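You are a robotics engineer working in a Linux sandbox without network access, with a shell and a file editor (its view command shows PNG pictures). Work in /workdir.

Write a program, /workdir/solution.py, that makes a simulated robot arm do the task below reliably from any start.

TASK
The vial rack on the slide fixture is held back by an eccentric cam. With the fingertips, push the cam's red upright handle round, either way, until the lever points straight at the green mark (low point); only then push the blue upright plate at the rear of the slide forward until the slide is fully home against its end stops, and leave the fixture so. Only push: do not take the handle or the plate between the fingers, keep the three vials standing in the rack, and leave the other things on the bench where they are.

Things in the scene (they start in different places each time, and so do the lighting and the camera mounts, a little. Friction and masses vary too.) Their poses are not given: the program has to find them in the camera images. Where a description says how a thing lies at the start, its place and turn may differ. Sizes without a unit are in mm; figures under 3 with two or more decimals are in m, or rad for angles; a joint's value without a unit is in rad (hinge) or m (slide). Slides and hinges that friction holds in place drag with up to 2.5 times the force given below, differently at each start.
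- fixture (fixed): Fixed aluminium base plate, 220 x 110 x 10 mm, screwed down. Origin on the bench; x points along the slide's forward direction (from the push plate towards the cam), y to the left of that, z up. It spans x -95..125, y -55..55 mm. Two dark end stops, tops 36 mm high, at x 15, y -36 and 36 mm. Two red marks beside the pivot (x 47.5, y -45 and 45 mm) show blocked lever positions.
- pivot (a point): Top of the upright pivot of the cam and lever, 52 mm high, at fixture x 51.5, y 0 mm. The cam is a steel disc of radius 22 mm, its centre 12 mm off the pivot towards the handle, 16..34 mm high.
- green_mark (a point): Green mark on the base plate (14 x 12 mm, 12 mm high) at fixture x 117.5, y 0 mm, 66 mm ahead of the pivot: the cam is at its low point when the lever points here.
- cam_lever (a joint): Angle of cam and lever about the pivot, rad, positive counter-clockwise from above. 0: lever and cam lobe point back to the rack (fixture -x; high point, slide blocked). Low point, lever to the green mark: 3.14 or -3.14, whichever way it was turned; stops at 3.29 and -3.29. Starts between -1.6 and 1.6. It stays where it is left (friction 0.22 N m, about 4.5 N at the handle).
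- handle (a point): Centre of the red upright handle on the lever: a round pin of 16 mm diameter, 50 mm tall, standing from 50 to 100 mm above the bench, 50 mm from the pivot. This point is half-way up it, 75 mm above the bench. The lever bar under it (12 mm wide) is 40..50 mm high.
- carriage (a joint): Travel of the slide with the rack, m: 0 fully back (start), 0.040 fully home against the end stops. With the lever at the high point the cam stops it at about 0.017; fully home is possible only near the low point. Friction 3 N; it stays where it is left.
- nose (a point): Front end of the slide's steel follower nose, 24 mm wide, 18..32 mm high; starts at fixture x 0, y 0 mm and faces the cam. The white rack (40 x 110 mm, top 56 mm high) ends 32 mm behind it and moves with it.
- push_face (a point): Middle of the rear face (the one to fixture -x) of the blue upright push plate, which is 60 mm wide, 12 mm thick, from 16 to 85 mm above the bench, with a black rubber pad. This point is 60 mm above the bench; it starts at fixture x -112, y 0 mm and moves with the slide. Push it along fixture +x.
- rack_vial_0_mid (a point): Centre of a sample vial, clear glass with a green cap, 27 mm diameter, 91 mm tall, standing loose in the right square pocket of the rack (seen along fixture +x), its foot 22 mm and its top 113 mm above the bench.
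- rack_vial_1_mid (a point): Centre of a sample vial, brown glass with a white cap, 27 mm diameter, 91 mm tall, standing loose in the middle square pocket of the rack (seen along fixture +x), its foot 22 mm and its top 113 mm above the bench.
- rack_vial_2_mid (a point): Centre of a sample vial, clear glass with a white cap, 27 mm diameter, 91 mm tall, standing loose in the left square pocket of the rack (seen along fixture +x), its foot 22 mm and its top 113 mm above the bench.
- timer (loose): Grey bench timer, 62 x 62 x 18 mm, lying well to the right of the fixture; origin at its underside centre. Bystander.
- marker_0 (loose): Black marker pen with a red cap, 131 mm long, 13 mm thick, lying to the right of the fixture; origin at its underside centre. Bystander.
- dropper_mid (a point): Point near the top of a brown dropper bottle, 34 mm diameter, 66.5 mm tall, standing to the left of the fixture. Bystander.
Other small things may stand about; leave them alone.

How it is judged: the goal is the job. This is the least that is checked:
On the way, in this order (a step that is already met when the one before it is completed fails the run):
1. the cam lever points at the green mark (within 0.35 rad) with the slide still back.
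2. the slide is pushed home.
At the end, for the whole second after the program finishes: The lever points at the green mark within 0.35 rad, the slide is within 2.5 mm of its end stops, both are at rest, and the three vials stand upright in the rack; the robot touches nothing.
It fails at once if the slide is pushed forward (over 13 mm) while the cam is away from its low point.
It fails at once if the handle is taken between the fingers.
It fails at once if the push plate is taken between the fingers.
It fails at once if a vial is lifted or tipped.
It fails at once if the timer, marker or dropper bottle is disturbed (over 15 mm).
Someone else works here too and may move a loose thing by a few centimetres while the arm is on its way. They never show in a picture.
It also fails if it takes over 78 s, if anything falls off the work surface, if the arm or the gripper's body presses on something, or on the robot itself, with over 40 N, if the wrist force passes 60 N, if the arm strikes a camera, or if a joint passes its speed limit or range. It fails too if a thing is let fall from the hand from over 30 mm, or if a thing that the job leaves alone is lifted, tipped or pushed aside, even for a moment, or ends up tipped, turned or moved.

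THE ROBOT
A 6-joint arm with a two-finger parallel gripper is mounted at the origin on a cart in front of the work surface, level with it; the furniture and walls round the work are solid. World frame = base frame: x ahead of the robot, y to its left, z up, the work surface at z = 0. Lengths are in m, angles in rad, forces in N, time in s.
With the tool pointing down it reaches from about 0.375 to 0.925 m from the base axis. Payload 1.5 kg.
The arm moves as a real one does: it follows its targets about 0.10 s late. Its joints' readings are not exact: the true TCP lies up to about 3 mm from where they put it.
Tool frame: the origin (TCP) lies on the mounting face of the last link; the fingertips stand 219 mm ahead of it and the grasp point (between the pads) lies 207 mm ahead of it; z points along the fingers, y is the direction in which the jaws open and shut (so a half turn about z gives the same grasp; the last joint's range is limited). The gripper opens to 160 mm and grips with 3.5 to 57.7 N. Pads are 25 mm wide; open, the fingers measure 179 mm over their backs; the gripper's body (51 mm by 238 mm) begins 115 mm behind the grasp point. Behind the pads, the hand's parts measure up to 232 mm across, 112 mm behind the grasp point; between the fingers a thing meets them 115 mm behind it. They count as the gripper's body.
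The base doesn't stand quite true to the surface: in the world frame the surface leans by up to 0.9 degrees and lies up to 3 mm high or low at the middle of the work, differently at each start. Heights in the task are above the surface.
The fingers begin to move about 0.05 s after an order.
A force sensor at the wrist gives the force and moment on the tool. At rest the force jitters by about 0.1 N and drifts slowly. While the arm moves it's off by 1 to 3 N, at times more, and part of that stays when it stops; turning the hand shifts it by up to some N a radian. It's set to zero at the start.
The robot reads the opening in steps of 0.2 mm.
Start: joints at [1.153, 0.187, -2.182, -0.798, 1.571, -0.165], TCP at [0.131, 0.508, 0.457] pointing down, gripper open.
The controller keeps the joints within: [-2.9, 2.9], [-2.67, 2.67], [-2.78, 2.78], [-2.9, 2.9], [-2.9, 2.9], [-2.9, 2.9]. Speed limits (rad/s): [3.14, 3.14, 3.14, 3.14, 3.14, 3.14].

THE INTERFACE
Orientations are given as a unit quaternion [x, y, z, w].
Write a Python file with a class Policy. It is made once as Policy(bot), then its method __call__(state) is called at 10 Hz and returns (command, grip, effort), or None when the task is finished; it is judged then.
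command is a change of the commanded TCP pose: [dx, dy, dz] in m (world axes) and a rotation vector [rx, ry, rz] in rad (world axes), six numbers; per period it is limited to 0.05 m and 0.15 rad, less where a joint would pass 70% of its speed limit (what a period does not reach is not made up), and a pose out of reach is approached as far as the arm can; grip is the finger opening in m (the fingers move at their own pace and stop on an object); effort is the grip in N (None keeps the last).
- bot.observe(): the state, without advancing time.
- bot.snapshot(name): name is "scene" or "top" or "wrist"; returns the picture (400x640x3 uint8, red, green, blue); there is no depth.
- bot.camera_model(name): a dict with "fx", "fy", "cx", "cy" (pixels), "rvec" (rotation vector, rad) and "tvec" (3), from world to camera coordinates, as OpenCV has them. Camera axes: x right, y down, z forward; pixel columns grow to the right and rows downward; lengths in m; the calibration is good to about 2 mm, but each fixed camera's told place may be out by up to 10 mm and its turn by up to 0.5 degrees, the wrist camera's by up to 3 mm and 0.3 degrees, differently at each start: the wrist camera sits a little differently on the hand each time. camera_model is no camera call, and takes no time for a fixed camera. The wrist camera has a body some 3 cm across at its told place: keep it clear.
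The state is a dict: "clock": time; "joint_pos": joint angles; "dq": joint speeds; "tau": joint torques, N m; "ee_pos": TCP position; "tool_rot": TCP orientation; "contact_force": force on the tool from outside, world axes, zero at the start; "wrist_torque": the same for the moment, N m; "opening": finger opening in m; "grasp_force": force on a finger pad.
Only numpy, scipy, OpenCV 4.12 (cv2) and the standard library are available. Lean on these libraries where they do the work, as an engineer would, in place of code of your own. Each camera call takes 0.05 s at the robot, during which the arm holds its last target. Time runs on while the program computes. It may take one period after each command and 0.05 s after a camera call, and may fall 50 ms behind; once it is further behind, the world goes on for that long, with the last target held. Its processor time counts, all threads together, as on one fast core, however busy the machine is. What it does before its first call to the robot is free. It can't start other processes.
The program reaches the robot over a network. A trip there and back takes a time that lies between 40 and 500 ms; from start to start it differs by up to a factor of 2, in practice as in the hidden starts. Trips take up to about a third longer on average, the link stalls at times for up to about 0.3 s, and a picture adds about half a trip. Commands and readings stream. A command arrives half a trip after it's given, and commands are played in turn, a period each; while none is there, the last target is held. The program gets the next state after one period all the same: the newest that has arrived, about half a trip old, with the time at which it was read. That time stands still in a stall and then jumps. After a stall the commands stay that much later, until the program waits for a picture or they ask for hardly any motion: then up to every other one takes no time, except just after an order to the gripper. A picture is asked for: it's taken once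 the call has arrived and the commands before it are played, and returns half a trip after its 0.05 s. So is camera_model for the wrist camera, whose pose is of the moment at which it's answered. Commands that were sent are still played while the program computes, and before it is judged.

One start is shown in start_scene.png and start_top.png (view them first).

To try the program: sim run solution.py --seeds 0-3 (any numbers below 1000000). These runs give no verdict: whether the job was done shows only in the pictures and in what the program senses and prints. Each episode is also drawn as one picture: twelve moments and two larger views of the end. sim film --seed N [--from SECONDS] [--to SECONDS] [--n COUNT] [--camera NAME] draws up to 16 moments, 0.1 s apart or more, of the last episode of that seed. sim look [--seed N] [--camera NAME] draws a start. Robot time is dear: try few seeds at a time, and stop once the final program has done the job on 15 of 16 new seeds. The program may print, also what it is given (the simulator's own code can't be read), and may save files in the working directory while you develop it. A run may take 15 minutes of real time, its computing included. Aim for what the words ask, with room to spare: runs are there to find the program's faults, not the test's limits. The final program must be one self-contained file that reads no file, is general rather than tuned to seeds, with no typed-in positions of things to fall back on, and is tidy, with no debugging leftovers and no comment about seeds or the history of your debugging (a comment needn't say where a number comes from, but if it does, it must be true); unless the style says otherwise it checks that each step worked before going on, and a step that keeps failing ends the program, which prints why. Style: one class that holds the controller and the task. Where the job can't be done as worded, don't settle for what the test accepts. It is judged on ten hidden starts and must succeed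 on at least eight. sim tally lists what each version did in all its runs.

View /workdir/start_scene.png

View /workdir/start_top.png

```bash
cd /workdir; ls -la; sim --help; sim run --help; sim look --help; sim film --help; nproc; python3 -V
```

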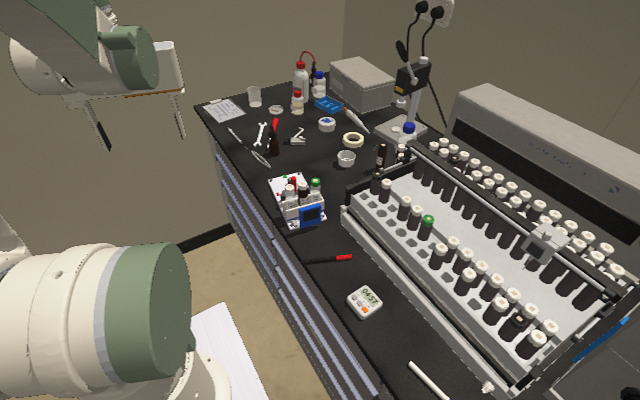

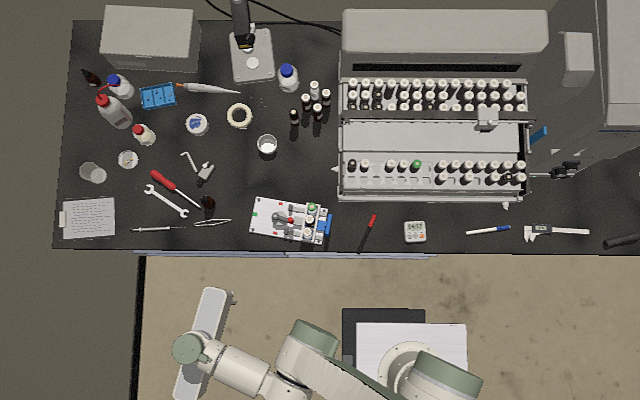

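```text
total 868
drwxr-xr-x  3 agent agent   4096 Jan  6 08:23 .
drwxr-xr-x 23 root  root    4096 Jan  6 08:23 ..
drwxr-xr-x  2 agent agent   4096 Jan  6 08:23 pics
-rw-r--r--  1 agent agent 419846 Jan  1  1970 start_scene.png
-rw-r--r--  1 agent agent 454479 Jan  1  1970 start_top.png
usage: sim [-h] {run,look,film,tally} ...

positional arguments:
  {run,look,film,tally}

options:
  -h, --help            show this help message and exit
usage: sim run [-h] [--seeds SEEDS] [--film] program

positional arguments:
  program

options:
  -h, --help     show this help message and exit
  --seeds SEEDS
  --film
usage: sim look [-h] [--seed SEED] [--camera CAMERA]

options:
  -h, --help       show this help message and exit
  --seed SEED
  --camera CAMERA
usage: sim film [-h] [--seed SEED] [--from START] [--to STOP] [--n N]
                [--camera CAMERA]

options:
  -h, --help       show this help message and exit
  --seed SEED
  --from START
  --to STOP
  --n N
  --camera CAMERA
4
Python 3.13.15
```

```bash
cd /workdir; for s in 1 2 3; do sim look --seed $s --camera top; done; sim look --seed 1 --camera wrist; sim look --seed 1; ls pics; sim tally; python3 -c "import cv2,scipy,numpy;print(cv2.__version__,scipy.__version__,numpy.__version__)"; python3 -c "import matplotlib"
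```

```text
picture: /workdir/pics/look_1.png
picture: /workdir/pics/look_2.png
picture: /workdir/pics/look_3.png
picture: /workdir/pics/look_4.png
picture: /workdir/pics/look_5.png
look_1.png
look_2.png
look_3.png
look_4.png
look_5.png
no runs yet
4.12.0 1.16.1 2.3.5
Traceback (most recent call last):
  File "<string>", line 1, in <module>
    import matplotlib
ModuleNotFoundError: No module named 'matplotlib'
```

View /workdir/pics/look_1.png

View /workdir/pics/look_2.png

View /workdir/pics/look_3.png

View /workdir/pics/look_4.png

View /workdir/pics/look_5.png

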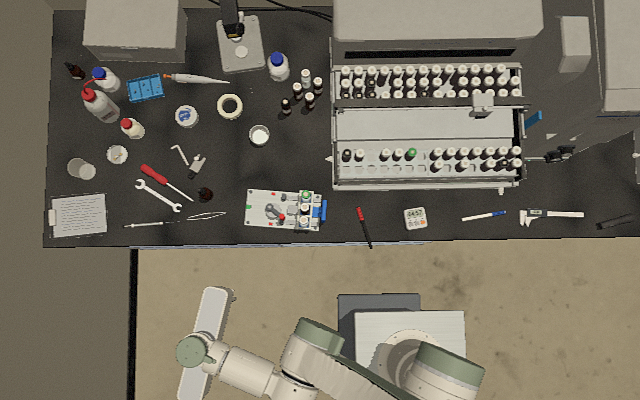

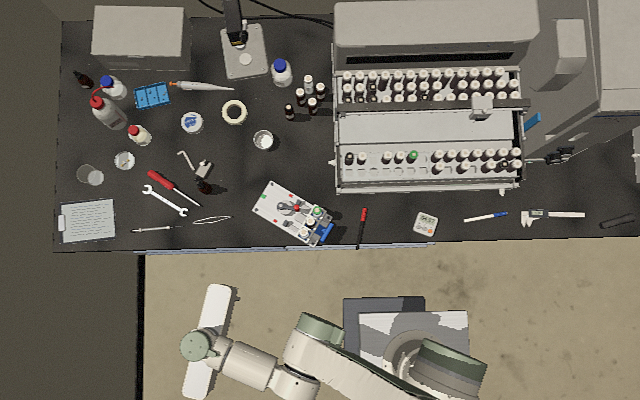

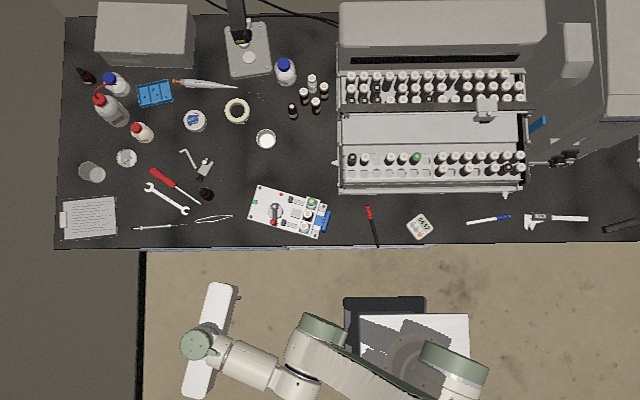

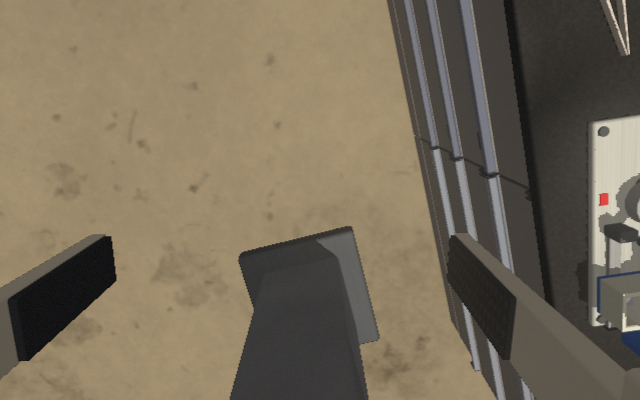

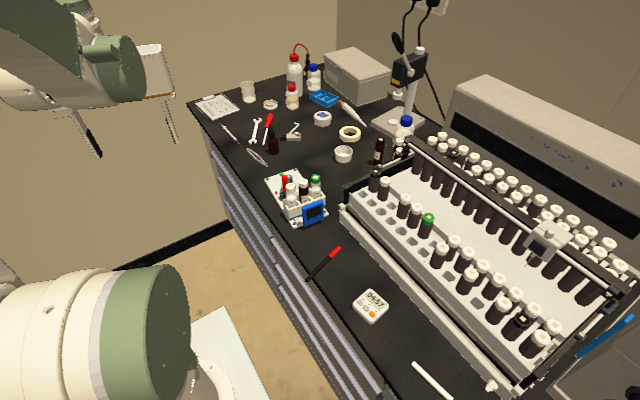

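```bash
cd /workdir; mkdir -p dev; cat > dev/probe0.py <<'E'
import numpy as np, cv2, pickle, time
class Policy:
    def __init__(s,bot):
        s.bot=bot
    def __call__(s,st):
        print(st)
        d={'st':st}
        for n in ('top','scene','wrist'):
            d[n]=s.bot.snapshot(n); d[n+'_m']=s.bot.camera_model(n); print(n,d[n+'_m'], s.bot.observe()['clock'])
        pickle.dump(d,open('/workdir/dev/p0_%d.pkl'%(time.time()*1000%1e8),'wb'))
        return None
E
sim run dev/probe0.py --seeds 2; ls dev pics
```

```text
seed 2: ran (2.07 s)
  peaks (forces smoothed over 0.04 s; joint_speed as a share of its limit): {'wrist_N': 0.12, 'joint_speed': 0.0}
  printed:
    {'clock': 0.0, 'joint_pos': array([ 1.15278088,  0.18707131, -2.18962229, -0.79190288,  1.57082854,
           -0.16518861]), 'dq': array([-0.00071712, -0.00027236,  0.00047672,  0.0008488 ,  0.00036062,
           -0.00081858]), 'tau': array([-5.64786024e-03, -3.49741906e+01,  1.95423964e+01, -4.99029907e+00,
           -5.07698641e-03, -1.04258562e-02]), 'ee_pos': array([0.13020564, 0.50579506, 0.45241855]), 'tool_rot': array([ 0.79059501,  0.61229942, -0.00616889,  0.00330227]), 'contact_force': array([0., 0., 0.]), 'wrist_torque': array([-0.00011444,  0.00108306,  0.00081673]), 'grasp_force': 0.0, 'opening': 0.159852}
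    top {'fx': 522.6616671857479, 'fy': 522.6616671857479, 'cx': 319.0865384050948, 'cy': 207.55470301055757, 'rvec': array([ 2.10651567, -2.17307191,  0.13531594]), 'tvec': array([0.28471468, 0.46291103, 1.5198485 ])} 0.1583
    scene {'fx': 345.428017713794, 'fy': 345.428017713794, 'cx': 320.08189730728174, 'cy': 193.6659177830731, 'rvec': array([ 2.27477774, -0.6638178 ,  0.27321228]), 'tvec': array([-0.24952503,  0.37214316,  0.64807099])} 0.3833
    wrist {'fx': 436.3733374379228, 'fy': 436.3733374379228, 'cx': 319.1059912168019, 'cy': 200.62616575702813, 'rvec': array([-2.86724362,  0.36345554,  0.04893308]), 'tvec': array([-0.01645477,  0.46860196,  0.56783356])} 0.7167
1 run
dev:
p0_23939322.pkl
probe0.py

pics:
look_1.png
look_2.png
look_3.png
look_4.png
look_5.png
```

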